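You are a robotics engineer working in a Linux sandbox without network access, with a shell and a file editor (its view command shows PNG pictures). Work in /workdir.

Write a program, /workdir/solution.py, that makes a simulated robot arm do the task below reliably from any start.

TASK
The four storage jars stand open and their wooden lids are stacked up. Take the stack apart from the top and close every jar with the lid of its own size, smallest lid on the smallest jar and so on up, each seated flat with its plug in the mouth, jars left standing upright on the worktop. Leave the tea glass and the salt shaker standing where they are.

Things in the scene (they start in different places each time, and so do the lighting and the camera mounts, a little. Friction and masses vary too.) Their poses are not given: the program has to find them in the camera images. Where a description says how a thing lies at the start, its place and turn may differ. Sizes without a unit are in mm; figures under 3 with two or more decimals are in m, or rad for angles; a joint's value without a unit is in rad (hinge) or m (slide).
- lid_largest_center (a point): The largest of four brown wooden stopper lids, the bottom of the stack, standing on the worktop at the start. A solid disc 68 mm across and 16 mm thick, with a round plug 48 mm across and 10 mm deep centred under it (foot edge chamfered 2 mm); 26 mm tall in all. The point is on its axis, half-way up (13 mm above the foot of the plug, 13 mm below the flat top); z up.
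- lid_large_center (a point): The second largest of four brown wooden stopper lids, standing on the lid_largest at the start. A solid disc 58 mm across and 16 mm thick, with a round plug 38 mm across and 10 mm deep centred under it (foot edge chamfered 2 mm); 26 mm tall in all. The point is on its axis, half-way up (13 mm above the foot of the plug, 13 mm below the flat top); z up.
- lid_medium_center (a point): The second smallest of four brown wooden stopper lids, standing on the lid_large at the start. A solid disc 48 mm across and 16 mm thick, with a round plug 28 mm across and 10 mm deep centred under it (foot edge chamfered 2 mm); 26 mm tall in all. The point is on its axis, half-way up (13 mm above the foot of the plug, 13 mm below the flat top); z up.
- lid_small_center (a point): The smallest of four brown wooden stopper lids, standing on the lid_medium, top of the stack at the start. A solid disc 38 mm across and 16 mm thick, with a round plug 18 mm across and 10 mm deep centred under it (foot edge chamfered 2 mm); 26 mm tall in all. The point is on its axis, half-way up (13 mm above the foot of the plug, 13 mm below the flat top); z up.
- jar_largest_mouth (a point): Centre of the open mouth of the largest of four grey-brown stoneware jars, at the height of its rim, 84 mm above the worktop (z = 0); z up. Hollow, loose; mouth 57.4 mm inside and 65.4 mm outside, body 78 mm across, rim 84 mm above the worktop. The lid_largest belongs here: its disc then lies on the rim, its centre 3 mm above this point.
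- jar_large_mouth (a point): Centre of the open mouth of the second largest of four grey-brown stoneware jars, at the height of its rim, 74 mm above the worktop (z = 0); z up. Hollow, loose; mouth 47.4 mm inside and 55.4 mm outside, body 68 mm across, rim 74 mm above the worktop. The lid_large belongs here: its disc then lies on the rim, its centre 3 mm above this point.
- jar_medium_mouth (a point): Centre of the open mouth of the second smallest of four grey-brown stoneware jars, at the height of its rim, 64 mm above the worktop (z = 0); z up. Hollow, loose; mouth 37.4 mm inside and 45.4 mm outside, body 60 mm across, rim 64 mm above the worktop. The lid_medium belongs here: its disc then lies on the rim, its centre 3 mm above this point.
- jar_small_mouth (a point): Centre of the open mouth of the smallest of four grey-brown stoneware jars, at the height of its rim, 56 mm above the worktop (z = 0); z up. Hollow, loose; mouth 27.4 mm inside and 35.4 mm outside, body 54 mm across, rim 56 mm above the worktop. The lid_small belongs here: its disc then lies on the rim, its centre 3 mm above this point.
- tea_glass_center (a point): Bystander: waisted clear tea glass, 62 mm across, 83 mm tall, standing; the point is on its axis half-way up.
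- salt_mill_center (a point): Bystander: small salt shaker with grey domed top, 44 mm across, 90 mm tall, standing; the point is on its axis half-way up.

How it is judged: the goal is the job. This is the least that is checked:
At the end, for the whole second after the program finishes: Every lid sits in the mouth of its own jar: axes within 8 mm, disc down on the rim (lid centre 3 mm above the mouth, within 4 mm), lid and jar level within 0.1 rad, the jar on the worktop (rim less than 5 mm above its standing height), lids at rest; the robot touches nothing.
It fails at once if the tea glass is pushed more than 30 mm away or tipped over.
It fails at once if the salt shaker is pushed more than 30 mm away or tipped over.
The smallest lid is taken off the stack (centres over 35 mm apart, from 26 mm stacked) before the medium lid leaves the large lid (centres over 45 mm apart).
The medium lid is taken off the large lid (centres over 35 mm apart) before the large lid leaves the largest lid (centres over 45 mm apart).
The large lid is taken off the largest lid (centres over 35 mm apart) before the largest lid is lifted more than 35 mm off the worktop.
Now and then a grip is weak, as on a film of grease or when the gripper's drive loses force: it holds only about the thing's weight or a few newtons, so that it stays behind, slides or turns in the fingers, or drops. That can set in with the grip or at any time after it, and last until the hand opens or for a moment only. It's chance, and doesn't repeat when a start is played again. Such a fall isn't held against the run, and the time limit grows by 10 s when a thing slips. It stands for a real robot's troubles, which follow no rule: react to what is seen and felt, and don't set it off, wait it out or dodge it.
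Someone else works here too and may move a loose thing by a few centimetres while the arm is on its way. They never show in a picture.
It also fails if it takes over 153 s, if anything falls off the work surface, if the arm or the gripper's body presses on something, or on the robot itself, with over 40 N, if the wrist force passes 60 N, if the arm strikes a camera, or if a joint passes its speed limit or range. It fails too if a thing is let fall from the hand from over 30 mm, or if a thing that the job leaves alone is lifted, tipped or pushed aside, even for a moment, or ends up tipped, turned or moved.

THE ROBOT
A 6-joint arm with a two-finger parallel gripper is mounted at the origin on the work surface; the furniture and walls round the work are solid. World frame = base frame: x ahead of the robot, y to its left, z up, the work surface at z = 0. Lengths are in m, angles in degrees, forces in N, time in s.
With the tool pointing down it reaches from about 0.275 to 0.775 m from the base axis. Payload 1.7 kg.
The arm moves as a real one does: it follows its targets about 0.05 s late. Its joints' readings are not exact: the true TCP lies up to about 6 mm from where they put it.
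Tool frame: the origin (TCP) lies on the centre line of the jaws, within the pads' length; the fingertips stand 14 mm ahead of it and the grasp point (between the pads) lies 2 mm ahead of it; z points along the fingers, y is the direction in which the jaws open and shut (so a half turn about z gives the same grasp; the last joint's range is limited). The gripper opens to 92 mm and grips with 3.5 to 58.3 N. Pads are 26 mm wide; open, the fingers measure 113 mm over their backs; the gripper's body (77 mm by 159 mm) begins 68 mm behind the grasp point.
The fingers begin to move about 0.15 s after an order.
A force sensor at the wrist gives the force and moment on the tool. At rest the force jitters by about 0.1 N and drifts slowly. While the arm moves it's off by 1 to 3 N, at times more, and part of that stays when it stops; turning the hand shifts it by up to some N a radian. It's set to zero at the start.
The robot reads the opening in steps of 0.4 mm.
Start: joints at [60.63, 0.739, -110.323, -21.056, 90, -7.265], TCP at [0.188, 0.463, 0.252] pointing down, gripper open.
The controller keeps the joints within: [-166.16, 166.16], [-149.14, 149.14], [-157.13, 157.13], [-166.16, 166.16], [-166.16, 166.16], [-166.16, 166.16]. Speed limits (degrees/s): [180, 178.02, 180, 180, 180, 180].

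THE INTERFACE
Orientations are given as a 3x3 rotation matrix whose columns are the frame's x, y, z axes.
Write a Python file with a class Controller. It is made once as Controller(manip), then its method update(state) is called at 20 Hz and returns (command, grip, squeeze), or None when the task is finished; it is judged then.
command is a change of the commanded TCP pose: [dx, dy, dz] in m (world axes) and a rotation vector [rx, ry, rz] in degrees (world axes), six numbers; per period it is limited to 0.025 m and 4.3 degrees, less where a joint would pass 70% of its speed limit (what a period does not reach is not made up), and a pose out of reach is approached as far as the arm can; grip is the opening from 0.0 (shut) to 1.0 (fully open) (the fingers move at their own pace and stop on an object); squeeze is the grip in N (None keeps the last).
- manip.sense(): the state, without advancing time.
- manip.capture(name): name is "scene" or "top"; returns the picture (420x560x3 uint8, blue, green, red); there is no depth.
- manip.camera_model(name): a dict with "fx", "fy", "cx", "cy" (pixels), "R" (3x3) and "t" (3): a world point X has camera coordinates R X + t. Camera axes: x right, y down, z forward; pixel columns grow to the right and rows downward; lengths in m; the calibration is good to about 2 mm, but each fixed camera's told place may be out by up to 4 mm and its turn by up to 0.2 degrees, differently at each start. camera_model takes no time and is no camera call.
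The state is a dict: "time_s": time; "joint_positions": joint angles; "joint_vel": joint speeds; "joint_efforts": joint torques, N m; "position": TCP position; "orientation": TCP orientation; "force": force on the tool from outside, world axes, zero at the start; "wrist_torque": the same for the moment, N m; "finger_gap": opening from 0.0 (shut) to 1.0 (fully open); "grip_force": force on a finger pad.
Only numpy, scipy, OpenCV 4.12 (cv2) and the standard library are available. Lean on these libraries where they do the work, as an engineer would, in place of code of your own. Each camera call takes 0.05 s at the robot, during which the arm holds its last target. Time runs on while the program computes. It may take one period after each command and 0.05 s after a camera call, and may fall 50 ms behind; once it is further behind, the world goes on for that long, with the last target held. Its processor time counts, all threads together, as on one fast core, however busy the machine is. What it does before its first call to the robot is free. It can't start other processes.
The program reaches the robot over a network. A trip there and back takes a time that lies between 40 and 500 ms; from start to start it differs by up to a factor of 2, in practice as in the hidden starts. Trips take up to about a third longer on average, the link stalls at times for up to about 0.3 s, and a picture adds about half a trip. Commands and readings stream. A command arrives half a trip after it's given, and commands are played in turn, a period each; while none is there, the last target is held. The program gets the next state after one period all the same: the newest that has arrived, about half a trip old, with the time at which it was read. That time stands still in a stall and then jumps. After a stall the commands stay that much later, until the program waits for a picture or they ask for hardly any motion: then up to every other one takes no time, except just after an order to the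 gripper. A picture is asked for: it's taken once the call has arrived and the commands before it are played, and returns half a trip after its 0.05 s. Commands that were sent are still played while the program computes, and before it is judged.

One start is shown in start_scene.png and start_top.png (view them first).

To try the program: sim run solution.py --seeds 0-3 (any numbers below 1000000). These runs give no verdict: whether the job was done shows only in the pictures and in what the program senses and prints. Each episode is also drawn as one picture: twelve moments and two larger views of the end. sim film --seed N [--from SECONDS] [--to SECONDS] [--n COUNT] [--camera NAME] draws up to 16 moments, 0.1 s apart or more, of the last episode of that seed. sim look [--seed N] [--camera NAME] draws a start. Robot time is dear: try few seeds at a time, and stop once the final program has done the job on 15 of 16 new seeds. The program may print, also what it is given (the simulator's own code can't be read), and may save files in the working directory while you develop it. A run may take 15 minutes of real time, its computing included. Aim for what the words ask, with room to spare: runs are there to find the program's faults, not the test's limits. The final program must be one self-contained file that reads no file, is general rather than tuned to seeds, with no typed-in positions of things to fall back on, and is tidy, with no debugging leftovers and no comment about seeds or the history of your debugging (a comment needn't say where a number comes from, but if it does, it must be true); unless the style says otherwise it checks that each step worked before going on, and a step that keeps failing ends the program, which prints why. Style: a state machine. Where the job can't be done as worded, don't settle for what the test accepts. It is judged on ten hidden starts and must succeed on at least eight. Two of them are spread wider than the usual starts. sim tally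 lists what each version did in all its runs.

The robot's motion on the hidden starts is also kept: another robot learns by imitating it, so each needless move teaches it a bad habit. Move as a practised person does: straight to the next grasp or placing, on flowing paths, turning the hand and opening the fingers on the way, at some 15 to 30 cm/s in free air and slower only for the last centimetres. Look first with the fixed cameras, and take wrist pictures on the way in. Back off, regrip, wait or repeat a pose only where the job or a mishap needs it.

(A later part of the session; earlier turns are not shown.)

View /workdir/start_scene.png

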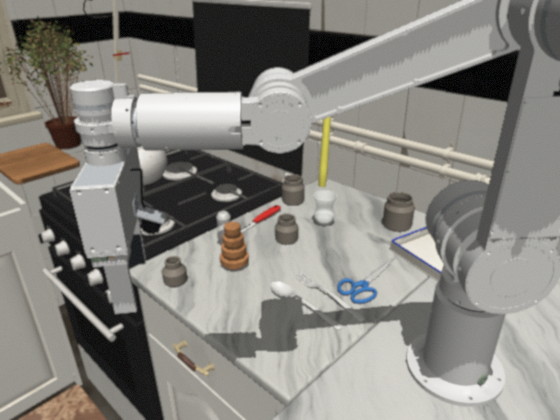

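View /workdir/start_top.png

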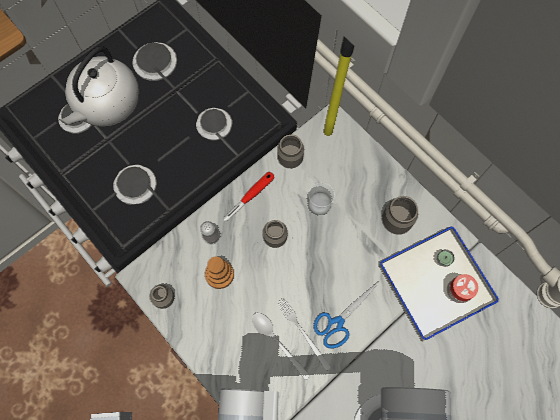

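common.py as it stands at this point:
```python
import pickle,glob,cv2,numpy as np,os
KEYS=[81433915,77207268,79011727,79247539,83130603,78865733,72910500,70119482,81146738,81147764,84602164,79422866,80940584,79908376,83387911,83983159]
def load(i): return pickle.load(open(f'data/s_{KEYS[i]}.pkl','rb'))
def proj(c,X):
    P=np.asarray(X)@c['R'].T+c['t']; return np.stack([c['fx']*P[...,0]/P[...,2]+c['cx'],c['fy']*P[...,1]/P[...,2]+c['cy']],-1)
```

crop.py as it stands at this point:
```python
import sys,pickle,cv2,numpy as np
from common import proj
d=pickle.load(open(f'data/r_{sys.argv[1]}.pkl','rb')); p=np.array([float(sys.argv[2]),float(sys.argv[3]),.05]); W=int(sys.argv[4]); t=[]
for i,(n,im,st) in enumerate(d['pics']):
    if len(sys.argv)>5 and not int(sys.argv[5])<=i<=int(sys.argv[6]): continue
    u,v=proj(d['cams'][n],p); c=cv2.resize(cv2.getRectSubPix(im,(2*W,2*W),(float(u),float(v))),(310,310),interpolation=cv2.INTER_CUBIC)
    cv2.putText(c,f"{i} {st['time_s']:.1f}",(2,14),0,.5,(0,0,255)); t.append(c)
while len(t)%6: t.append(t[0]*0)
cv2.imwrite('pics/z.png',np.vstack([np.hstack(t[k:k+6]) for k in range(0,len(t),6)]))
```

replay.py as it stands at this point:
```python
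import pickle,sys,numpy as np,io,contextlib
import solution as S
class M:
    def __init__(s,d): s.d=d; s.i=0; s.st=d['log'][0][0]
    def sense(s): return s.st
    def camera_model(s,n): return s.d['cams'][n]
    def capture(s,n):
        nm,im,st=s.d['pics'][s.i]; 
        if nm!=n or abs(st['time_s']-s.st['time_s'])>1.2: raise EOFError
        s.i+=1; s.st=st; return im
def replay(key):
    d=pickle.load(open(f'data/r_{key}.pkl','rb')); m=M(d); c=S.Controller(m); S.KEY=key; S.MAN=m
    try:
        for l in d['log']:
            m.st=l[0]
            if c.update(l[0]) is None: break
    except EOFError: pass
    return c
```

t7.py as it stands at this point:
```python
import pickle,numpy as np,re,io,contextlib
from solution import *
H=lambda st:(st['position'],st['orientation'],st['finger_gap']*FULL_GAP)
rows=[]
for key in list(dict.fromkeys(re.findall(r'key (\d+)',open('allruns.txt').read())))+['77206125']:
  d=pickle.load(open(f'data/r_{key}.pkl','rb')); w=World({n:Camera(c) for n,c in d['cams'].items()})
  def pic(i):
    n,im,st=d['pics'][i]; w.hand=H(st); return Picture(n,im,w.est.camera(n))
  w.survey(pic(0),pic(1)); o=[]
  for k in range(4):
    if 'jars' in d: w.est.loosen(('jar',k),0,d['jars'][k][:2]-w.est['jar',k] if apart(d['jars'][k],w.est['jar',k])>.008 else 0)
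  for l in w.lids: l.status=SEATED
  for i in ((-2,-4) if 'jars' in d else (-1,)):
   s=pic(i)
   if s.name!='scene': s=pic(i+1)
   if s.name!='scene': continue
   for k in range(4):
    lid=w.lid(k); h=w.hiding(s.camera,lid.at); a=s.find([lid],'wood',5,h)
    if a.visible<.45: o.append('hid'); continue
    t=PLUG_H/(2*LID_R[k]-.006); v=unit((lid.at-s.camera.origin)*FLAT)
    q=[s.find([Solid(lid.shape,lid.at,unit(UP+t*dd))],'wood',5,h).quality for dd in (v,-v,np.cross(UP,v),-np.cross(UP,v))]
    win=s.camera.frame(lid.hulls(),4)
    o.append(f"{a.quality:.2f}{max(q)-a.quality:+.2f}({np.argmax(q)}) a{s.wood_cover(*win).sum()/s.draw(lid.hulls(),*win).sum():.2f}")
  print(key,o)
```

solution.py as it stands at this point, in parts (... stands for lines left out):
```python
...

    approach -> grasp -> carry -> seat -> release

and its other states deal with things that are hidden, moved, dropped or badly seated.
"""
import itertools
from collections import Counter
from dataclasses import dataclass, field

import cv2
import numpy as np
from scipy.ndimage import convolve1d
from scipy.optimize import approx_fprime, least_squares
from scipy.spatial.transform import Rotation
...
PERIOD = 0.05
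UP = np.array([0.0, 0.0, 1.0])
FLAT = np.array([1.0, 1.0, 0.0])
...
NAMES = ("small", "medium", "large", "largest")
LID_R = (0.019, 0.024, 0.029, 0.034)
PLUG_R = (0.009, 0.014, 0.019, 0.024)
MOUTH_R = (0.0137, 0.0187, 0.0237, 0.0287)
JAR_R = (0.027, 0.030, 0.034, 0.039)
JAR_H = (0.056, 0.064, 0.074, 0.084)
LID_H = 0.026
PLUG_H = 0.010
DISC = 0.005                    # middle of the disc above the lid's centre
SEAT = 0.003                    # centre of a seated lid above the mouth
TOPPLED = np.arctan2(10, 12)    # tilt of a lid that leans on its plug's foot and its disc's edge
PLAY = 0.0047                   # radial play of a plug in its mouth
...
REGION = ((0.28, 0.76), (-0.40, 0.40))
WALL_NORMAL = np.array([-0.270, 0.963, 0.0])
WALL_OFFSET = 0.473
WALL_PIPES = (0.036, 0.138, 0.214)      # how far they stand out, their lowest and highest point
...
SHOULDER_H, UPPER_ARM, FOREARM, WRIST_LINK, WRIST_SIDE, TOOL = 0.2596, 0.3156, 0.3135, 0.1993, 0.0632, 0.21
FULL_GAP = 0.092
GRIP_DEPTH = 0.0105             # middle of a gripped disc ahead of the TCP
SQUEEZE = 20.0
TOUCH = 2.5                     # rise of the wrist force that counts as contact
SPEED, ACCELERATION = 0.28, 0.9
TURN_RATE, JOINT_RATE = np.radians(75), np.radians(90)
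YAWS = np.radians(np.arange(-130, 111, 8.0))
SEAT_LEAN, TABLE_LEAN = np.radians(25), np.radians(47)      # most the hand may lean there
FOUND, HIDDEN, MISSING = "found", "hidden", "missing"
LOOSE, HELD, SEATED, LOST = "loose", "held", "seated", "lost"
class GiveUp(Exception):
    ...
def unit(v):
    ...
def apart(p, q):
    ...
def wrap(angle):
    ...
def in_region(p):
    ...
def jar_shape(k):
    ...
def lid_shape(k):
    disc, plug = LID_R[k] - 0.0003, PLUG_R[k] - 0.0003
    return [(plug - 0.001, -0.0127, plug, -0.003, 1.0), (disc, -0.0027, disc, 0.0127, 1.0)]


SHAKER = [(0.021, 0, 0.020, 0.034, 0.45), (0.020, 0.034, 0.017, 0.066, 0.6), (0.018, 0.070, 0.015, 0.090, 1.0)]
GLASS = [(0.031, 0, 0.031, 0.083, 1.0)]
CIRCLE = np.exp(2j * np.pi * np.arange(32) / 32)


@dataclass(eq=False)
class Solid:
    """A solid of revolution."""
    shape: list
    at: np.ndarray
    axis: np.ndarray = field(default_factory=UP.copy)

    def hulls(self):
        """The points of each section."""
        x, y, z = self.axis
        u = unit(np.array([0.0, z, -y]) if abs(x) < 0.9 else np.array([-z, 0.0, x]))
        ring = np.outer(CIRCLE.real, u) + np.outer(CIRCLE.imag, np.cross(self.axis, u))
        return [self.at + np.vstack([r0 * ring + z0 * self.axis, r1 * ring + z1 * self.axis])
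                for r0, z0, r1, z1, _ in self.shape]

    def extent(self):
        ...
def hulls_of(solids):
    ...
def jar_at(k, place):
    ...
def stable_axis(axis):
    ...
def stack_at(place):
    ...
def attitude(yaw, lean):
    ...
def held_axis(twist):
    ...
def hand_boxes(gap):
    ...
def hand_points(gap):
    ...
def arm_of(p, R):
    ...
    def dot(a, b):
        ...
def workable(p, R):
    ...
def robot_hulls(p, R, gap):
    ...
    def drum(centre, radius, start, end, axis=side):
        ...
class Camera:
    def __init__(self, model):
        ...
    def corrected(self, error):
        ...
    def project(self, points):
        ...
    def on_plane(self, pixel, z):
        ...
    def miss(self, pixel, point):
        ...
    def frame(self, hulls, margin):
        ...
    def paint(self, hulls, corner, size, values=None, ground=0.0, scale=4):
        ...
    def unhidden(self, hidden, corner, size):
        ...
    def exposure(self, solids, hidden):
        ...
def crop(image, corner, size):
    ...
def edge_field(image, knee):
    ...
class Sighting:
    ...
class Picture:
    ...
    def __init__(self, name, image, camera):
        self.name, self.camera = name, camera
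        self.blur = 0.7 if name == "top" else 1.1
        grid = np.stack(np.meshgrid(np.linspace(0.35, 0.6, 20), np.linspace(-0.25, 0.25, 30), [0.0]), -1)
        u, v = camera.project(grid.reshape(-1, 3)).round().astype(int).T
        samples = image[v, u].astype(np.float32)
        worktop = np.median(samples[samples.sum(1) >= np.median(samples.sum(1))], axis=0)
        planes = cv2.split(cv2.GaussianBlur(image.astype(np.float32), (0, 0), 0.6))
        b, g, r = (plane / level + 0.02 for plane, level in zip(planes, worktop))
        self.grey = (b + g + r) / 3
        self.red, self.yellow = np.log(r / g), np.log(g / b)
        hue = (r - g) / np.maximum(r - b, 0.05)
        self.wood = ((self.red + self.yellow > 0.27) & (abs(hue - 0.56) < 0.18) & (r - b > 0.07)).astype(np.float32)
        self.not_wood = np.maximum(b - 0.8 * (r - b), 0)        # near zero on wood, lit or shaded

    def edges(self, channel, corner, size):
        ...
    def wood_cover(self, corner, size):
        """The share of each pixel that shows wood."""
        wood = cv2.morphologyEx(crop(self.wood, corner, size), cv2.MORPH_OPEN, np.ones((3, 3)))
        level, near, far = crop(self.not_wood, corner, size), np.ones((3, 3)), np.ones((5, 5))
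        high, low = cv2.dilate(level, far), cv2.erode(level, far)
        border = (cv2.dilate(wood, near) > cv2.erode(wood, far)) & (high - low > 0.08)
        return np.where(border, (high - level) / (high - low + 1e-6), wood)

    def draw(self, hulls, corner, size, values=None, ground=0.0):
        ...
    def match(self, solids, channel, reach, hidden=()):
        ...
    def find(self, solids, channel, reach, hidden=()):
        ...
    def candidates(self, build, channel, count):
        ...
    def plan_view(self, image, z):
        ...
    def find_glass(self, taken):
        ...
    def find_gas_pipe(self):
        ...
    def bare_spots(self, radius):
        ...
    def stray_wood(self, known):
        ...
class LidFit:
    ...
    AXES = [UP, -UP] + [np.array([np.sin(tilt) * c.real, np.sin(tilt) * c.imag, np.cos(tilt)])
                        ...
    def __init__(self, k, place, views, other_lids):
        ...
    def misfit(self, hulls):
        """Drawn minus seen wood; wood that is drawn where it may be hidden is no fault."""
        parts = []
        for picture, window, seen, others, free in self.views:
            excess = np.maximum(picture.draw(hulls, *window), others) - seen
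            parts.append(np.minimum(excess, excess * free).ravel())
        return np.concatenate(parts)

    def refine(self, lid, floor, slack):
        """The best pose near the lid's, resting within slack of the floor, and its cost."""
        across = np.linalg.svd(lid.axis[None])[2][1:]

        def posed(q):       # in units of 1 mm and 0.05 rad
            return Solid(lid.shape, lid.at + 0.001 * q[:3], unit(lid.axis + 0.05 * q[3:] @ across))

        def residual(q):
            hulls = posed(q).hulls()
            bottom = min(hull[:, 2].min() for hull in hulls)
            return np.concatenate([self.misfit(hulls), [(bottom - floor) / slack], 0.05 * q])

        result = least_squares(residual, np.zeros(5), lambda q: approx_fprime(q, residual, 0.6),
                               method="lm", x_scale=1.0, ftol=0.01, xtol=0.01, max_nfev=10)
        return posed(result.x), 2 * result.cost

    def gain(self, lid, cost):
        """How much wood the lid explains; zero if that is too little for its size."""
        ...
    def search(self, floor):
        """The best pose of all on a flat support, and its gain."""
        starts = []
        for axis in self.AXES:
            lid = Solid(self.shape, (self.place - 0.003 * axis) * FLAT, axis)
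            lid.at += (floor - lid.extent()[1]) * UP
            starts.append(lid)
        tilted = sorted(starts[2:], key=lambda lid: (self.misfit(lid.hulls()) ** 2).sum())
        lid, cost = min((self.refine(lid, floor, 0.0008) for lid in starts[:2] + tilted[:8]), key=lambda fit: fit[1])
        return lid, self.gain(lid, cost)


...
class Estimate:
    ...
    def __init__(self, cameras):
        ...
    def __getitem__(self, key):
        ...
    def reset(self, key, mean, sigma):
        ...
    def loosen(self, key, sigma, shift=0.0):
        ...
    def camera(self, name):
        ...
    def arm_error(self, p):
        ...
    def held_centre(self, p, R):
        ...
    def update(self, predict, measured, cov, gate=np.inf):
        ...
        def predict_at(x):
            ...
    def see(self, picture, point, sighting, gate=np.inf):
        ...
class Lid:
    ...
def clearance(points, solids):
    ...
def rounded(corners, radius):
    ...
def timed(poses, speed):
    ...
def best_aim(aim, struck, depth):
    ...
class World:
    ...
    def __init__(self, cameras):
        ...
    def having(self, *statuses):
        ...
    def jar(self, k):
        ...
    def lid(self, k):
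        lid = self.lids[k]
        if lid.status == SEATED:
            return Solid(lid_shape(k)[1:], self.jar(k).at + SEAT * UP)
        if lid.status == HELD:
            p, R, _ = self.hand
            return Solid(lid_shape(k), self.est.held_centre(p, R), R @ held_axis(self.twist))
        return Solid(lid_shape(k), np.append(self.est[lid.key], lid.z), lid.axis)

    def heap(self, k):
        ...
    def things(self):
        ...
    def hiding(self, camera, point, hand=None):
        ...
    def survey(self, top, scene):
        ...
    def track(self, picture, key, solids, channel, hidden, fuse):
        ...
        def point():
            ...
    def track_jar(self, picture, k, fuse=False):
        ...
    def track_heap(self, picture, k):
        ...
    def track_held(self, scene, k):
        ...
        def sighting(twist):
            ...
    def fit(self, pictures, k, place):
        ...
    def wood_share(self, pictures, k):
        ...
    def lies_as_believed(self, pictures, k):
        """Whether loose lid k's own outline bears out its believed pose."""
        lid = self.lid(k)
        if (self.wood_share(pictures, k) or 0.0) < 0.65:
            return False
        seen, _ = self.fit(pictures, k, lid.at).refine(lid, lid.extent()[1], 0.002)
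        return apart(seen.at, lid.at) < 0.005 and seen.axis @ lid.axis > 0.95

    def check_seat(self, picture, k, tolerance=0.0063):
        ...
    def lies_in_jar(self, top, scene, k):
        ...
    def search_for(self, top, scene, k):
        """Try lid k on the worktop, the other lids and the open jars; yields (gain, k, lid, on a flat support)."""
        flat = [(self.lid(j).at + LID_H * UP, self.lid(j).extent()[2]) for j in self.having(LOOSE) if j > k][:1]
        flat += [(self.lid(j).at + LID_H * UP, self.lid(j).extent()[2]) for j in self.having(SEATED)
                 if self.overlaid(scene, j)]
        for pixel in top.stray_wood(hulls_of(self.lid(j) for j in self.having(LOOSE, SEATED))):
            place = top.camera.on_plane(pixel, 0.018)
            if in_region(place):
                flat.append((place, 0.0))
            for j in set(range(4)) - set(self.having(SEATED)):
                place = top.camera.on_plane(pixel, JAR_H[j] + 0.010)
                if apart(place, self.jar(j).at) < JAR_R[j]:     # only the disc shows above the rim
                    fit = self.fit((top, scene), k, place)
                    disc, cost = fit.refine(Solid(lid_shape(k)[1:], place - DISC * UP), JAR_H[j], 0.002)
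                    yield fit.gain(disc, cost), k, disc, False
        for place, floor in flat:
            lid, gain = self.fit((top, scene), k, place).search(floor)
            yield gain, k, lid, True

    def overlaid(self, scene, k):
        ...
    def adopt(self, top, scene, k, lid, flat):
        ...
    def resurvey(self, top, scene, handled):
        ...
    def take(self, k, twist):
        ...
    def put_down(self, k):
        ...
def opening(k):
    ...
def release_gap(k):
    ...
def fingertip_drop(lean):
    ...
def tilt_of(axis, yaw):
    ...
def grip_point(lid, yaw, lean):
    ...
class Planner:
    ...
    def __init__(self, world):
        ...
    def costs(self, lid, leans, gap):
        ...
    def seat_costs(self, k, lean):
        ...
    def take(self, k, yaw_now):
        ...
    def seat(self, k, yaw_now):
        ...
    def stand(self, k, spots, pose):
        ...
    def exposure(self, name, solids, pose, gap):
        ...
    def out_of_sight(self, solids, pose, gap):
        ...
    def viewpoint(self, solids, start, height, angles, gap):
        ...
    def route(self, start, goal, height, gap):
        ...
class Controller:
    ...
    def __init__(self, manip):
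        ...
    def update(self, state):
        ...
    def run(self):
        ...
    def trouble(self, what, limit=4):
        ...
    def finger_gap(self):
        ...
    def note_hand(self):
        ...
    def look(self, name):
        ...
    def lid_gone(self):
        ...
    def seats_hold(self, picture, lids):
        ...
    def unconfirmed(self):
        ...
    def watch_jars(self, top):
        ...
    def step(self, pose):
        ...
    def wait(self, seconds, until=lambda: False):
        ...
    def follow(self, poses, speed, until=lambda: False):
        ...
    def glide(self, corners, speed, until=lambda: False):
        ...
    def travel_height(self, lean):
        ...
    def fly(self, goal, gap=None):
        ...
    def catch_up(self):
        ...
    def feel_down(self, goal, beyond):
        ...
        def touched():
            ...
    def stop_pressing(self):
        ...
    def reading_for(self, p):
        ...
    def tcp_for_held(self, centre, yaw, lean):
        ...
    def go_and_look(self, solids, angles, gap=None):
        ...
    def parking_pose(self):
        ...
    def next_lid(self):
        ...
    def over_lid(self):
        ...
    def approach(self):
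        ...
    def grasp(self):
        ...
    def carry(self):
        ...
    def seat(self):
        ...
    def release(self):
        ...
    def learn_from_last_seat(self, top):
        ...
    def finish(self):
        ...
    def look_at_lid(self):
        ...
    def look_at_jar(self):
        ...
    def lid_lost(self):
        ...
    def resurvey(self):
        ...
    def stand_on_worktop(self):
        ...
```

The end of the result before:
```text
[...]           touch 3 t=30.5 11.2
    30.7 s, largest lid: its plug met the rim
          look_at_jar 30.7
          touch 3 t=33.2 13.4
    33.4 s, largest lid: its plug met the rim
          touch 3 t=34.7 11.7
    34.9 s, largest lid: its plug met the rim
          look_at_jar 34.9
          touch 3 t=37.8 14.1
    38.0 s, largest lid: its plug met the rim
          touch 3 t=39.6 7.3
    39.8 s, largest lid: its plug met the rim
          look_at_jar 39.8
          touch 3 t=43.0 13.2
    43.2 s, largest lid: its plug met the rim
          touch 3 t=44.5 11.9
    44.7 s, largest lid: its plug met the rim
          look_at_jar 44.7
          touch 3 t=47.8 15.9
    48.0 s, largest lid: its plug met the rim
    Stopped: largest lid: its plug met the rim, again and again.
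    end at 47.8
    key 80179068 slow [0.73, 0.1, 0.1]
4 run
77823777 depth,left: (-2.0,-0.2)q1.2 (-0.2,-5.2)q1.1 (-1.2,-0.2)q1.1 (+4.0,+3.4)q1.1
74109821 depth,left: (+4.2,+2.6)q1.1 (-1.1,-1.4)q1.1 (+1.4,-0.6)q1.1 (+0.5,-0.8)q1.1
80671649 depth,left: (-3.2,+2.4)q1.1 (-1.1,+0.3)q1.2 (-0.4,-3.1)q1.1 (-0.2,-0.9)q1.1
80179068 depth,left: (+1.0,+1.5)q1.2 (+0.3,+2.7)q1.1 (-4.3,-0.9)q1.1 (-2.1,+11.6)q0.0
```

```bash
cd /workdir; python3 - <<'E'
import pickle,numpy as np,cv2
from common import proj
d=pickle.load(open('data/r_80179068.pkl','rb')); print(d['jars'])
for i,(n,im,st) in enumerate(d['pics']):
    if st['time_s']>27: print(i,n,round(st['time_s'],1),(st['position']*1000).round(1),round(st['finger_gap']*92,1))
T=[]
for key in (77823777,74109821,80671649,80179068):
    d=pickle.load(open(f'data/r_{key}.pkl','rb'))
    for j in d['jars']:
        u,v=proj(d['cams']['scene'],j); T.append(cv2.resize(cv2.getRectSubPix(d['pics'][-2][1],(60,60),(u,v)),(230,230),interpolation=cv2.INTER_CUBIC))
cv2.imwrite('pics/z2.png',np.vstack([np.hstack(T[:8]),np.hstack(T[8:])]))
p=d['jars'][3]
import os; os.system(f'python3 crop.py 80179068 {p[0]} {p[1]} 42 18 41')
E
```

View /workdir/pics/z.png

View /workdir/pics/z2.png

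```text
[array([ 5.60574014e-01, -1.17565050e-04,  5.60000000e-02]), array([0.51682465, 0.2645362 , 0.064     ]), array([ 0.47816585, -0.0726248 ,  0.074     ]), array([ 0.43442181, -0.2118299 ,  0.084     ])]
18 scene 28.2 [ 412.6 -181.3  122.5] 67.2
19 scene 29.1 [ 409.1 -186.7  109.8] 67.2
20 scene 30.7 [ 414.8 -187.4  107.9] 67.2
21 top 31.7 [ 388.4 -245.5  137.7] 67.2
22 scene 32.7 [ 415.9 -191.6  114.7] 67.2
23 scene 33.4 [ 416.5 -191.3  107.5] 67.2
24 scene 34.9 [ 421.5 -194.4  105.4] 67.2
25 top 36.1 [ 344.2 -257.3  137.5] 67.2
26 scene 37.3 [ 424.7 -200.5  113.8] 67.2
27 scene 38.0 [ 424.2 -200.1  105.9] 67.2
28 scene 38.8 [ 425.5 -200.8  112.3] 67.2
29 scene 39.8 [ 431.  -204.5  100.7] 67.2
30 top 41.2 [ 300.3 -244.3  137.3] 67.2
31 scene 42.5 [ 433.8 -210.1  113.6] 67.2
32 scene 43.2 [ 433.1 -209.5  105.7] 67.2
33 scene 44.7 [ 438.3 -212.6  104.4] 67.2
34 top 46.0 [ 309.3 -254.2  138.1] 67.2
35 scene 47.3 [ 440.8 -218.4  111. ] 67.2
36 scene 48.0 [ 440.4 -217.4  105.6] 67.2
37 scene 51.4 [187.9 463.1 254. ] 67.2
38 top 51.5 [188.  463.  253.4] 67.2
```

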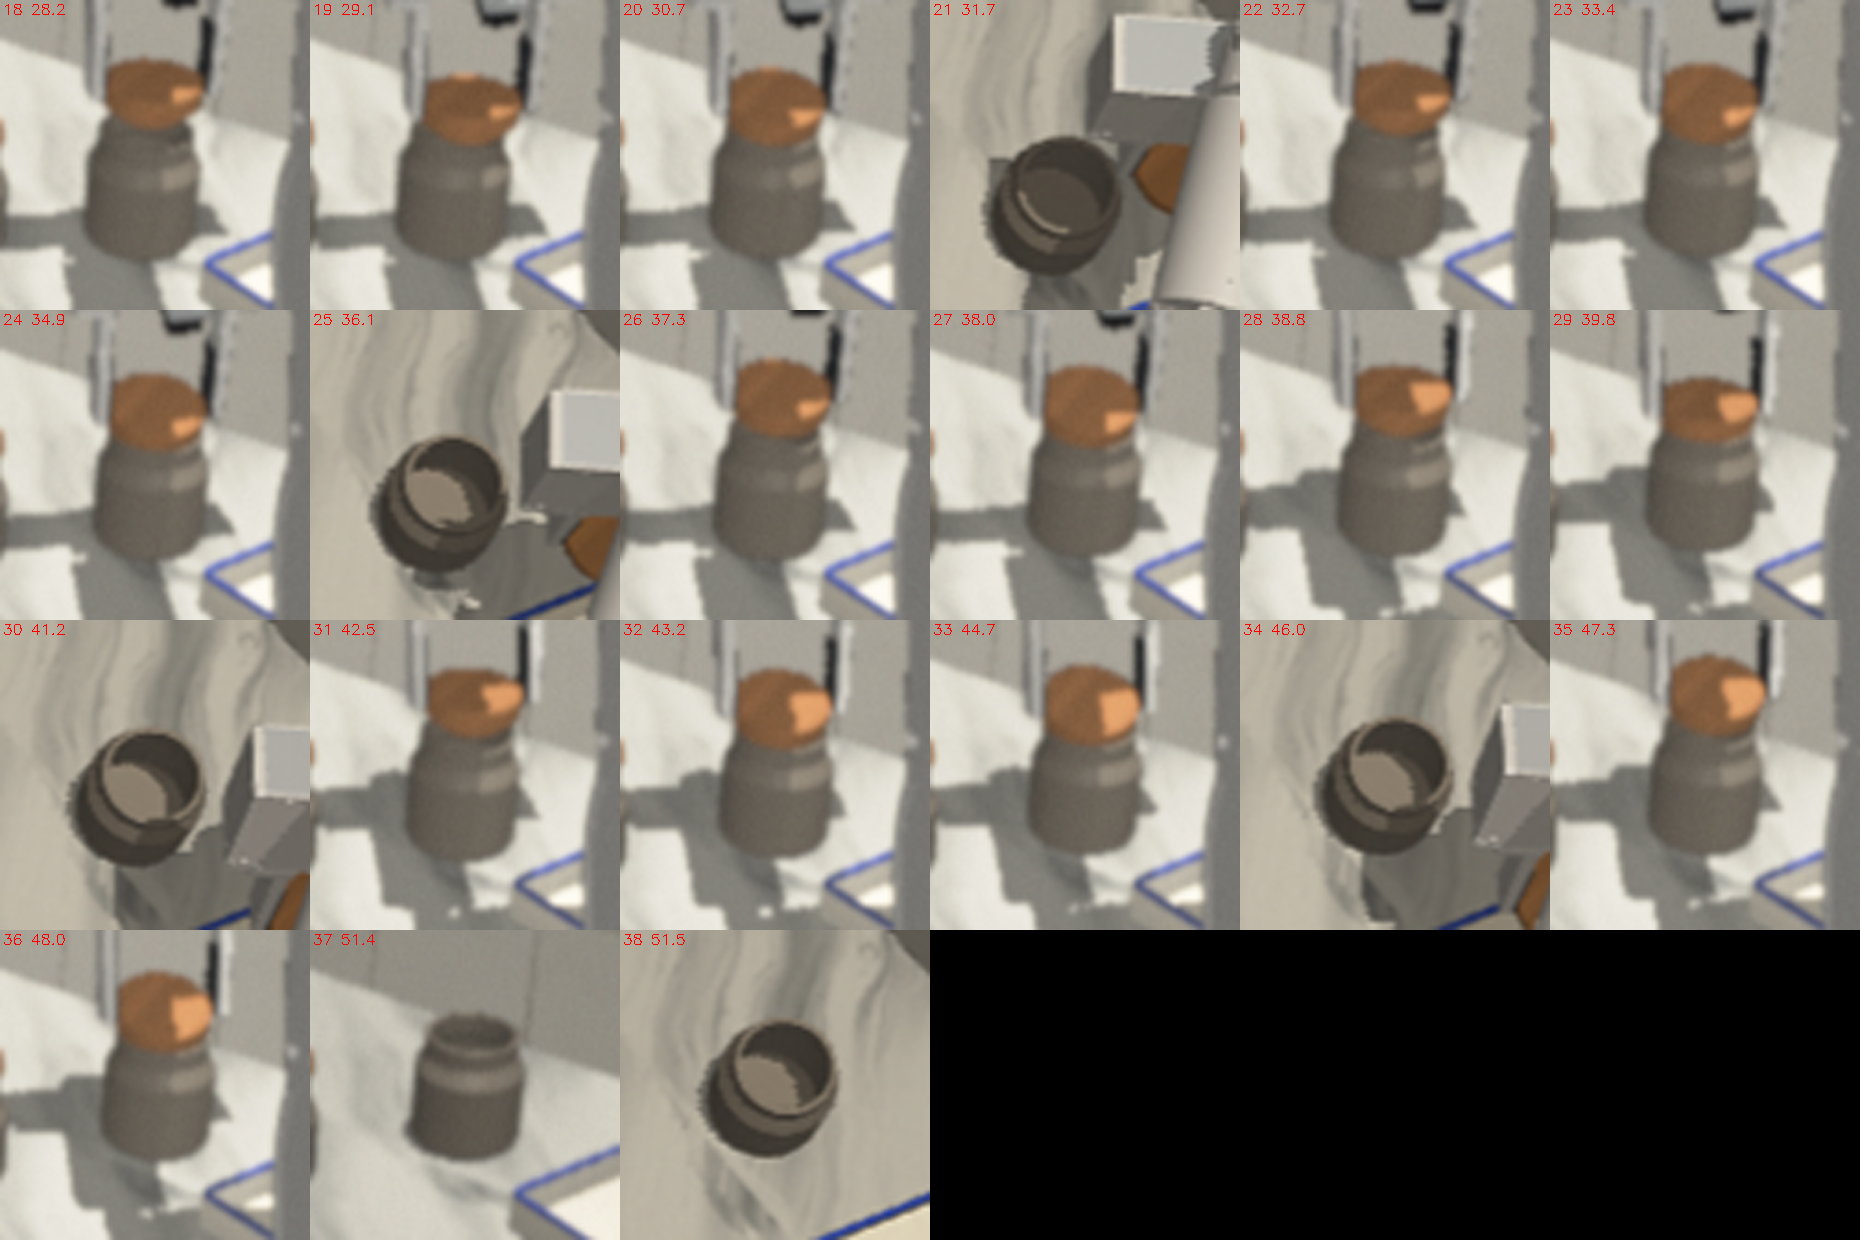

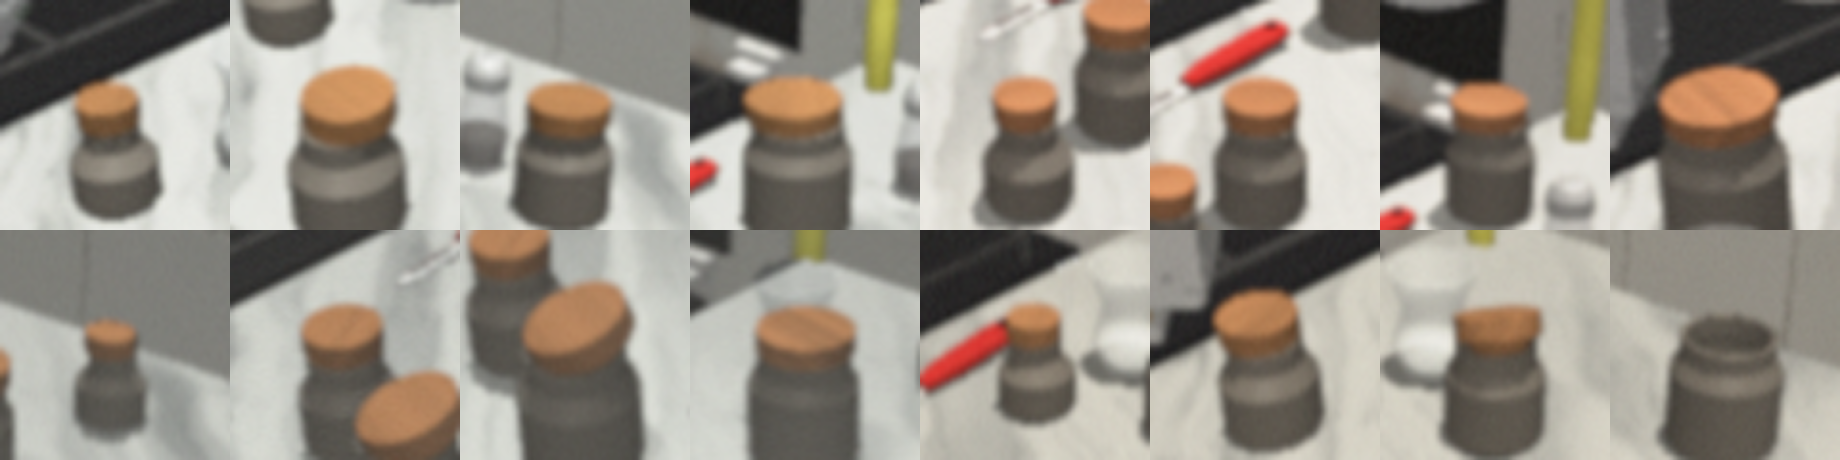

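```bash
cd /workdir; cat > t8.py <<'E'
import pickle,numpy as np,re
np.set_printoptions(precision=1,suppress=True,linewidth=200)
txt=open('run.txt').read()
for blk in txt.split('\nseed ')[:4]:
    key=re.search(r'key (\d+)',blk).group(1); L=pickle.load(open(f'data/r_{key}.pkl','rb'))['log']; T=np.array([l[0]['time_s'] for l in L])
    F=np.array([l[0]['force'] for l in L]); M=np.array([l[0]['wrist_torque'] for l in L]); b=None
    for line in blk.split('\n'):
        if 'BIAS' in line: b=line.split('BIAS')[1]
        m=re.search(r'touch (\d) t=([\d.]+) ([-\d.]+)',line)
        if m and float(m.group(3))>5.5:
            t=float(m.group(2)); i=np.argmin(abs(T-t)); i0=i-3+np.argmax(F[i-3:i+2,2]); base=slice(i0-9,i0-3)
            out=[]
            for j in (slice(i0-1,i0+2),):
                f=F[j].mean(0)-F[base].mean(0); q=M[j].mean(0)-M[base].mean(0)
                for Lz in (.17,.2):
                    out.append(np.array([-(q[1]+Lz*f[0]),q[0]-Lz*f[1]])/f[2]*1000)
            print(key,t,b,'F',f,'contact',*out); b=None
E
python3 t8.py
cat > t7.py <<'E'
import pickle,numpy as np,re,io,contextlib
from solution import *
H=lambda st:(st['position'],st['orientation'],st['finger_gap']*FULL_GAP)
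A={k:[] for k in range(4)}
for key in list(dict.fromkeys(re.findall(r'key (\d+)',open('allruns.txt').read())))+['77206125']:
  d=pickle.load(open(f'data/r_{key}.pkl','rb')); w=World({n:Camera(c) for n,c in d['cams'].items()})
  def pic(i):
    n,im,st=d['pics'][i]; w.hand=H(st); return Picture(n,im,w.est.camera(n))
  w.survey(pic(0),pic(1)); o=[]
  for k in range(4):
    if 'jars' in d: w.est.loosen(('jar',k),0,d['jars'][k][:2]-w.est['jar',k] if apart(d['jars'][k],w.est['jar',k])>.008 else 0)
  for l in w.lids: l.status=SEATED
  for i in ((-2,-3) if 'jars' in d else (-1,)):
   s=pic(i)
   if s.name!='scene': continue
   for k in range(4):
    lid=w.lid(k); ex=s.camera.exposure([lid],w.hiding(s.camera,lid.at))
    if ex<.7: continue
    f=w.fit([s],k,lid.at); seen,c=f.refine(lid,JAR_H[k],.003); v=unit((lid.at-s.camera.origin)*FLAT)
    A[k].append((np.degrees(np.arccos(seen.axis[2])),np.degrees(seen.axis@v),np.degrees(seen.axis@np.cross(UP,v)),ex,f.gain(seen,c),key,i))
for k in A:
    a=sorted(A[k])[::-1]; print(k,len(a),'median',np.median([x[0] for x in a]).round(1))
    for x in a[:7]: print('   ',np.round(x[:5],1),x[5:])
E
python3 t7.py
```

```text
77823777 19.1  2 [ 6.6 -4.1  0. ] F [-1.3  0.6  4.8] contact [7.8 7. ] [15.9  3.2]
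77823777 22.1 None F [-1.3  0.7  3.9] contact [ 8.9 -2.4] [19.  -7.8]
77823777 29.5  3 [4.1 6.6 0. ] F [-1.2 -0.4  4.7] contact [ 6.  -3.5] [13.3 -0.9]
74109821 7.3  0 [4.1 6.6 0. ] F [-0.7 -0.1  4.8] contact [-5.6 -3.1] [-0.9 -2.2]
74109821 15.1  1 [-6.6  4.1  0. ] F [ 0.4 -0.4  4.7] contact [  3.3 -14.8] [  0.7 -12. ]
74109821 23.0  2 [-4.1 -6.6  0. ] F [0.1 1.1 2.1] contact [ 10. -14.] [  8.8 -29. ]
80671649 7.4  0 [4.1 6.6 0. ] F [-2.1 -0.7 10.8] contact [ 5.6 -6.8] [11.5 -5. ]
80671649 15.2  1 [-6.6  4.1  0. ] F [ 0.1 -0.9  5.4] contact [  5.5 -12.8] [ 5.1 -7.8]
80671649 28.2  3 [ 6.6 -4.1  0. ] F [-1.1  0.7  5.2] contact [ -4.2 -13. ] [  2.4 -17. ]
80179068 6.7  0 [ 6.6 -4.1  0. ] F [-1.4  0.3  6.2] contact [-5.2 -3. ] [ 1.6 -4.4]
80179068 14.3  1 [4.1 6.6 0. ] F [-1.2 -0.3  7.4] contact [-5.1  1.4] [-0.3  2.4]
80179068 29.0  3 [-4.1 -6.6  0. ] F [-0.7  1.2  7.8] contact [ 5.6 -3.7] [ 8.1 -8.4]
80179068 30.5 None F [-1.4  0.3  5.7] contact [2.8 6.8] [10.4  5.4]
80179068 33.2 None F [-1.1  0.3  5.2] contact [ 2.3 -2.1] [ 8.8 -3.9]
80179068 34.7 None F [-1.3  0.6  5.3] contact [-2.  -2.5] [ 5.3 -5.8]
80179068 37.8 None F [-1.4  1.7  7.7] contact [ -6.1 -27.8] [ -0.6 -34.6]
80179068 39.6 None F [-1.2  0.3  8.4] contact [-25.1  47.8] [-20.7  46.9]
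80179068 43.0 None F [-1.2  1.   7.7] contact [-41.    9.5] [-36.3   5.8]
80179068 44.5 None F [-1.3  0.6  5.4] contact [-44.2  16.4] [-37.   12.8]
80179068 47.8 None F [-0.2  2.   5.2] contact [-41.9   8. ] [-41.   -3.5]
0 43 median 3.6
    [ 12.    7.2  -9.5   0.8 134.3] ('83389365', -2)
    [ 10.7 -10.4   2.1   1.  214.2] ('77157233', -3)
    [ 10.2  -0.6 -10.2   1.  131.8] ('70120114', -3)
    [  8.6   6.4  -5.8   0.8 136.6] ('83389365', -3)
    [  8.5  -1.1  -8.4   1.  131.2] ('70120114', -2)
    [  8.1   5.7   5.7   1.  126.6] ('75566024', -3)
    [  7.3   5.4   5.    1.  126.4] ('75566024', -2)
1 43 median 3.2
    [  8.1  -1.6  -7.9   1.  143.9] ('75566024', -3)
    [7.80e+00 3.00e-01 7.70e+00 1.00e+00 3.29e+02] ('80941404', -3)
    [  6.9  -1.8  -6.6   1.  144.3] ('75566024', -2)
    [  5.9  -3.7   4.6   1.  305.5] ('80179068', -3)
    [  5.3  -4.9   2.1   0.7 289.3] ('83983643', -2)
    [  5.3   3.4   4.    1.  310.4] ('77157233', -3)
    [  5.2   4.5   2.6   1.  306.3] ('77157233', -2)
2 42 median 2.9
    [ 13.7  13.3   2.7   1.  205. ] ('80179068', -2)
    [ 12.9  12.3   3.3   1.  204.1] ('80179068', -3)
    [ 12.7   0.9  12.5   1.  473.2] ('80671649', -2)
    [ 11.5   1.1  11.3   1.  472.1] ('80671649', -3)
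    [  8.7  -5.   -7.1   1.  213.5] ('74109821', -2)
    [  7.4  -4.5  -5.8   1.  215.4] ('74109821', -3)
    [  6.4  -0.2  -6.3   1.  196.6] ('81149465', -2)
3 41 median 1.9
    [27.1 25.7 -4.6  1.   0. ] ('80179068', -2)
    [ 12.8 -12.7  -0.    0.9 422. ] ('80179068', -3)
    [  7.4   6.8  -2.8   1.  238.6] ('80941404', -2)
    [  7.2   7.    1.6   1.  262.9] ('77206125', -1)
    [  5.6   4.5  -3.3   1.  265.6] ('80941404', -3)
    [  5.   -2.1   4.5   1.  467.9] ('77157233', -3)
    [  4.1  -2.4  -3.3   1.  551.9] ('83165087', -2)
```

```bash
cd /workdir; sed -i 's/method="lm", x_scale=1.0, ftol=0.01, xtol=0.01, max_nfev=10)/method="lm", x_scale=1.0, ftol=0.002, xtol=0.002, max_nfev=12)/; s/approx_fprime(q, residual, 0.6)/(approx_fprime(q, residual, 0.7) + approx_fprime(q, residual, -0.7)) \/ 2/' solution.py; time python3 t7.py; python3 - <<'E'
import pickle,numpy as np,cv2
from solution import *
H=lambda st:(st['position'],st['orientation'],st['finger_gap']*FULL_GAP)
T=[]
for key,k,i in (('80941404',3,-2),('77206125',3,-1),('74109821',2,-2),('80179068',2,-2),('75566024',1,-3),('70120114',0,-3)):
  d=pickle.load(open(f'data/r_{key}.pkl','rb')); w=World({n:Camera(c) for n,c in d['cams'].items()})
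  def pic(i):
    n,im,st=d['pics'][i]; w.hand=H(st); return Picture(n,im,w.est.camera(n))
  w.survey(pic(0),pic(1))
  for l in w.lids: l.status=SEATED
  s=pic(i); lid=w.lid(k); f=w.fit([s],k,lid.at); seen,c=f.refine(lid,JAR_H[k],.003); _,win,cov,_,_=f.views[0]
  g=lambda a: cv2.cvtColor(np.clip(a*255,0,255).astype(np.uint8),cv2.COLOR_GRAY2BGR)
  T.append(np.vstack([cv2.resize(x,(300,250),interpolation=0) for x in (crop(d['pics'][i][1],*win),g(cov),g(.5+s.draw(seen.hulls(),*win)-cov))]))
cv2.imwrite('pics/z.png',np.hstack(T))
E
```

View /workdir/pics/z.png

```text
0 43 median 3.9
    [ 12.3   7.9  -9.3   0.8 134.3] ('83389365', -2)
    [ 10.7   6.9  -8.2   0.8 137. ] ('83389365', -3)
    [ 10.7  -9.7   4.3   1.  214.4] ('77157233', -3)
    [ 10.3  -0.2 -10.3   1.  131.7] ('70120114', -3)
    [ 10.3  -0.4 -10.3   1.  131.5] ('70120114', -2)
    [  9.7  -6.5  -7.1   1.  184.8] ('77823777', -2)
    [  9.7   6.5   7.2   1.  126.6] ('75566024', -3)
1 43 median 3.7
    [  8.2  -2.5  -7.7   1.  144.2] ('75566024', -2)
    [  7.5  -2.2  -7.2   1.  144. ] ('75566024', -3)
    [  7.2   1.5   7.    1.  329.2] ('80941404', -3)
    [  5.5   5.4   1.1   1.  161.4] ('83287777', -2)
    [  5.5   4.6   2.9   1.  306.3] ('77157233', -2)
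    [  5.3   3.2   4.3   1.  310.4] ('77157233', -3)
    [  4.9   3.7  -3.2   1.  383.6] ('77823777', -3)
2 42 median 2.8
    [ 13.7  13.1   3.6   1.  204.6] ('80179068', -3)
    [ 13.5  12.9   3.4   1.  205.2] ('80179068', -2)
    [ 12.4   0.8  12.2   1.  473. ] ('80671649', -2)
    [ 11.9   1.   11.8   1.  471.8] ('80671649', -3)
    [  8.6  -4.9  -7.    1.  215.5] ('74109821', -3)
    [  8.2  -4.7  -6.7   1.  213.5] ('74109821', -2)
    [  5.6  -3.9   4.    0.7 458.2] ('79515120', -2)
3 41 median 2.1
    [27.  26.   0.9  1.   0. ] ('80179068', -2)
    [ 1.260e+01 -1.250e+01 -3.000e-01  9.000e-01  4.221e+02] ('80179068', -3)
    [  7.8   7.1  -3.2   1.  238.7] ('80941404', -2)
    [  7.5   7.3   1.5   1.  263.4] ('77206125', -1)
    [  5.4   4.4  -3.1   1.  265.9] ('80941404', -3)
    [  4.9  -2.1   4.4   1.  467.9] ('77157233', -3)
    [  4.    2.3  -3.2   1.  303.4] ('77823777', -3)

real	0m26.901s
user	0m26.504s
sys	0m0.621s
```

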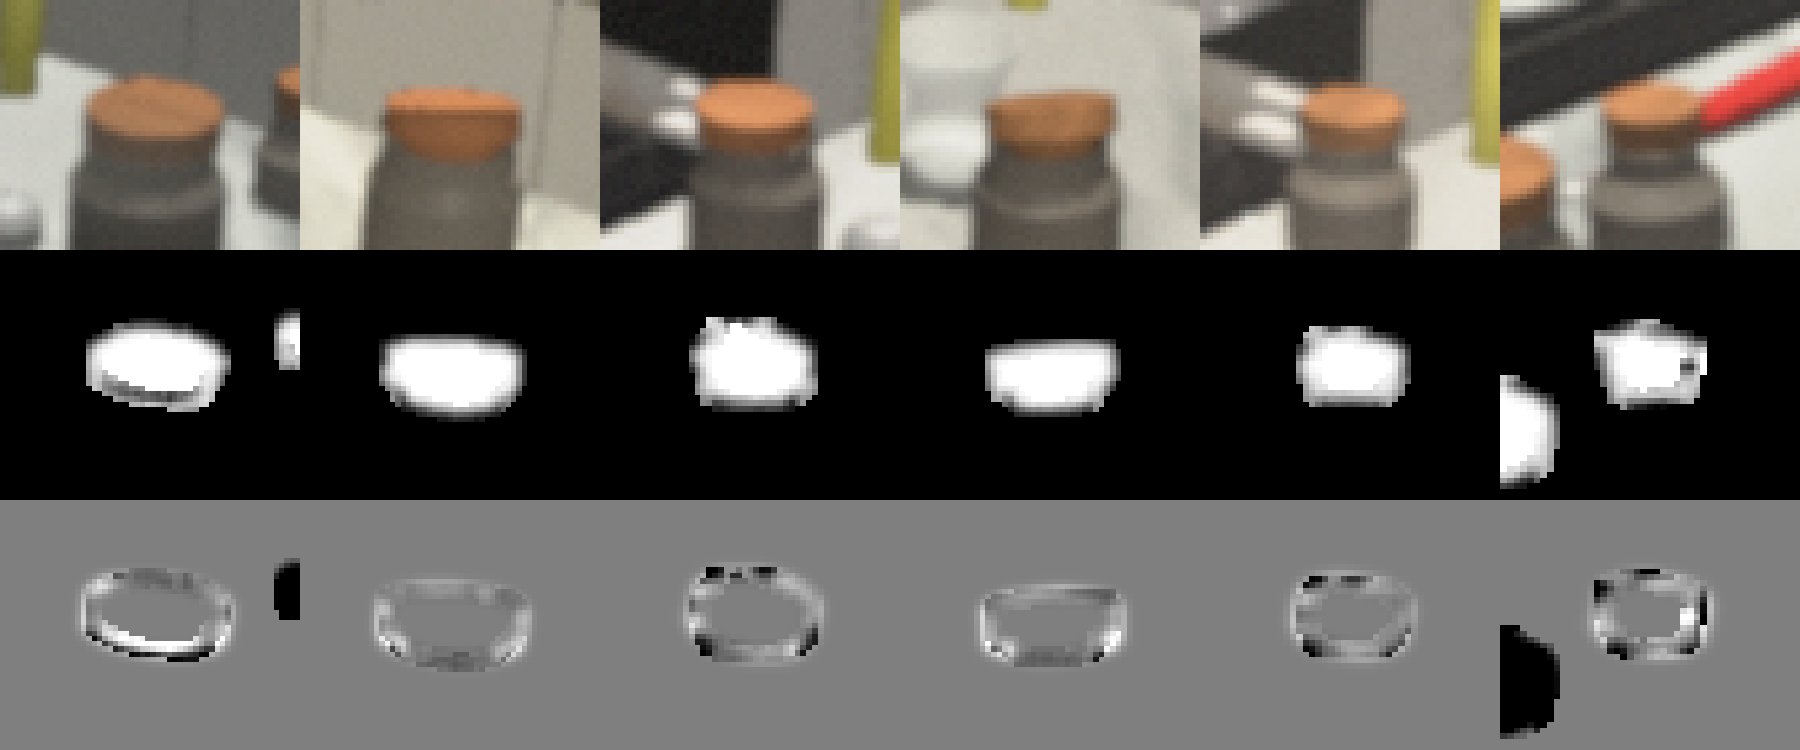

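```bash
cd /workdir; python3 - <<'E'
exec(open('ed.py').read())
rep("& (r - b > 0.07))","& (r - b > 0.05))")
rep("        self.not_wood = np.max","        self.warmth = r - b\n        self.not_wood = np.max")
between("        level, near, far = crop","    def draw(",'''        near, far = np.ones((3, 3)), np.ones((5, 5))
        level, warmth = crop(self.not_wood, corner, size), crop(self.warmth, corner, size)
        high, low, warmest = cv2.dilate(level, far), cv2.erode(level, far), cv2.dilate(warmth, far)
        # On the border the mix shows in not_wood against a light ground, and in warmth against a dark one.
        mix = ((high - level) * (high - low) + 0.15 * warmth * warmest) / ((high - low) ** 2 + 0.15 * warmest ** 2 + 1e-6)
        return np.where(cv2.dilate(wood, near) > cv2.erode(wood, far), mix, wood)

''')
rep('''    """A solid of revolution."""
    shape: list
    at: np.ndarray
    axis: np.ndarray = field(default_factory=UP.copy)
''','''    """A solid of revolution. What lies below the height rim is out of sight inside a jar."""
    shape: list
    at: np.ndarray
    axis: np.ndarray = field(default_factory=UP.copy)
    rim: float = -np.inf
''')
rep('''        return [self.at + np.vstack([r0 * ring + z0 * self.axis, r1 * ring + z1 * self.axis])
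''','''        lowest = (-np.inf, -np.inf, self.rim)
        return [np.maximum(self.at + np.vstack([r0 * ring + z0 * self.axis, r1 * ring + z1 * self.axis]), lowest)
''')
rep("from dataclasses import dataclass, field","from dataclasses import dataclass, field, replace")
between("    def refine(self","    def gain(",'''    def refine(self, lid, floor=None):
        """The best pose near the lid's, resting on the floor if one is given, and its cost."""
        across = np.linalg.svd(lid.axis[None])[2][1:]

        def posed(q):       # in units of 1 mm and 0.05 rad
            return replace(lid, at=lid.at + 0.001 * q[:3], axis=unit(lid.axis + 0.05 * q[3:] @ across))

        def residual(q):
            hulls = posed(q).hulls()
            gap = 0.0 if floor is None else min(hull[:, 2].min() for hull in hulls) - floor
            return np.concatenate([self.misfit(hulls), [gap / 0.0008], 0.07 * q])

        def slopes(q):
            return (approx_fprime(q, residual, 0.7) + approx_fprime(q, residual, -0.7)) / 2

        result = least_squares(residual, np.zeros(5), slopes, method="lm", x_scale=1.0, ftol=0.01, xtol=0.01, max_nfev=8)
        return posed(result.x), 2 * result.cost

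''')
rep("self.refine(lid, floor, 0.0008)","self.refine(lid, floor)")
rep("refine(lid, lid.extent()[1], 0.002)","refine(lid, lid.extent()[1])")
rep("Solid(lid_shape(k)[1:], self.jar(k).at + SEAT * UP)","Solid(lid_shape(k), self.jar(k).at + SEAT * UP, rim=JAR_H[k])")
rep('''JAR_R[j]:     # only the disc shows above the rim''','JAR_R[j]:')
rep('''                    disc, cost = fit.refine(Solid(lid_shape(k)[1:], place - DISC * UP), JAR_H[j], 0.002)
                    yield fit.gain(disc, cost), k, disc, False''','''                    lid, cost = fit.refine(Solid(lid_shape(k), place - DISC * UP, rim=JAR_H[j]))
                    yield fit.gain(lid, cost), k, lid, False''')
save()
E
sed -i 's/f.refine(lid,JAR_H\[k\],.003)/f.refine(lid)/' t7.py; python3 t7.py
cat > t9.py <<'E'
from replay import *
import re,time
np.set_printoptions(precision=1,suppress=True,linewidth=200)
rows=[]
f=S.World.track_held
def th(s,scene,k):
    p,R,_=s.hand; lid=s.lid(k); t=time.process_time(); fit=s.fit([scene],k,lid.at); seen,c=fit.refine(lid); a=R.T@seen.axis
    rows.append((k,np.degrees(np.arctan2(a[0],-a[2])-s.twist),np.degrees(a[1]),scene.camera.exposure([lid],s.hiding(scene.camera,lid.at)),fit.gain(seen,c),(time.process_time()-t)*1000,int(S.KEY),S.MAN.i-1))
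    return f(s,scene,k)
S.World.track_held=th
S.timed_=S.timed
for k in dict.fromkeys(re.findall(r'key (\d+)',open('allruns.txt').read())):
    with contextlib.redirect_stdout(io.StringIO()): replay(k)
r=np.array(rows)
for k in range(4):
    a=r[r[:,0]==k]; print(k,len(a),np.percentile(a[:,1],[5,25,50,75,95]),a[:,5].mean()); print(a[abs(a[:,1])>7])
E
python3 t9.py
```

```text
0 43 median 4.0
    [ 12.6   8.6  -9.1   0.8 131.8] ('83389365', -2)
    [ 10.2   5.7  -8.4   0.8 134.6] ('83389365', -3)
    [  9.6   6.    7.4   1.  123.9] ('75566024', -2)
    [  9.3  -6.4   6.6   1.  203.7] ('77157233', -3)
    [  8.9   0.5  -8.9   1.  125.6] ('70120114', -2)
    [  8.5   5.8   6.2   1.  124.2] ('75566024', -3)
    [  6.8   1.6  -6.6   1.  127. ] ('70120114', -3)
1 43 median 3.5
    [  8.5  -8.5  -0.7   1.  309.1] ('77157233', -3)
    [  7.5  -7.4   0.8   1.  217.6] ('74109821', -3)
    [  7.2  -1.5  -7.    1.  139.4] ('75566024', -3)
    [  6.9  -6.9   0.5   1.  218.4] ('74109821', -2)
    [  6.8  -1.8  -6.5   1.  139.5] ('75566024', -2)
    [  6.2   1.3   6.    1.  318.1] ('80941404', -3)
    [  5.7   4.2  -3.8   1.  382.8] ('77823777', -3)
2 42 median 2.7
    [ 18.5  17.3   5.7   1.  205.1] ('80179068', -3)
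    [ 18.1  16.9   5.6   1.  205.4] ('80179068', -2)
    [ 16.7  -0.7  16.4   1.  471.7] ('80671649', -3)
    [ 16.4  -0.9  16.2   1.  472.7] ('80671649', -2)
    [ 11.1  -8.6  -6.9   1.  204.2] ('74109821', -2)
    [  9.8  -7.4  -6.3   1.  205.7] ('74109821', -3)
    [  5.7  -5.1   2.6   1.  240.7] ('83389365', -2)
3 41 median 2.1
    [51.2 44.6  0.7  1.   0. ] ('80179068', -2)
    [ 1.150e+01 -1.140e+01 -3.000e-01  9.000e-01  4.183e+02] ('80179068', -3)
    [  8.7  -8.7   0.4   1.  321.5] ('70120114', -3)
    [  8.1   6.7  -4.3   1.  238.7] ('80941404', -2)
    [  7.2   6.6   2.8   1.  265.7] ('77206125', -1)
    [  6.8   3.8  -5.6   1.  253.6] ('80941404', -3)
    [  6.4  -6.    2.    1.  299.5] ('79420154', -2)
0 28 [-0.4  1.6  6.7  9.2 11.7] 32.337609000000256
[[       0.        10.7       -1.         0.8      136.1       34.8 70120114.         4. ]
 [       0.         7.8       -2.6        0.8      165.6       44.4 81146406.         5. ]
 [       0.         8.1       -1.         0.8      225.4       30.6 81149465.         4. ]
 [       0.        14.6        0.2        0.8      138.4       27.9 84599844.         4. ]
 [       0.        12.2       10.8        0.5      168.9       41.3 79908700.         5. ]
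 [       0.         8.9        0.9        0.8      222.9       21.  83983643.         4. ]
 [       0.         9.8        0.7        0.7      135.6       31.4 75566024.         4. ]
 [       0.         7.3        4.4        0.4       87.2       36.3 74088557.         4. ]
 [       0.        10.8       -2.6        0.8      124.8       31.  83165087.         4. ]
 [       0.         9.1       -2.         0.8      186.7       24.6 74109821.         4. ]
 [       0.         8.1        1.5        0.8      187.1       24.3 74109821.         5. ]
 [       0.         9.6       -0.4        0.7       97.1       30.7 80671649.         4. ]
 [       0.         9.5        0.4        0.7       99.4       52.1 80671649.         5. ]]
1 22 [-3.  -0.5  2.4  7.6 12.6] 31.768073909090422
[[       1.         8.5       -0.8        0.8      299.2       24.6 70120114.         8. ]
 [       1.        10.         3.3        0.9      215.1       39.4 81146406.         9. ]
 [       1.        12.8       19.         0.3      162.8       40.3 79420154.         8. ]
 [       1.         7.9        4.7        0.6      358.3       26.8 79908700.         9. ]
 [       1.        12.6       -1.3        0.9      216.3       29.7 74109821.        10. ]
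 [       1.        11.8        1.5        0.9      260.        32.  80671649.        10. ]]
2 16 [-2.7 -1.   1.3  4.1  5.9] 30.927722312500322
[]
3 13 [-2.1  0.   2.3  3.8  5. ] 32.80393246153809
[]
```

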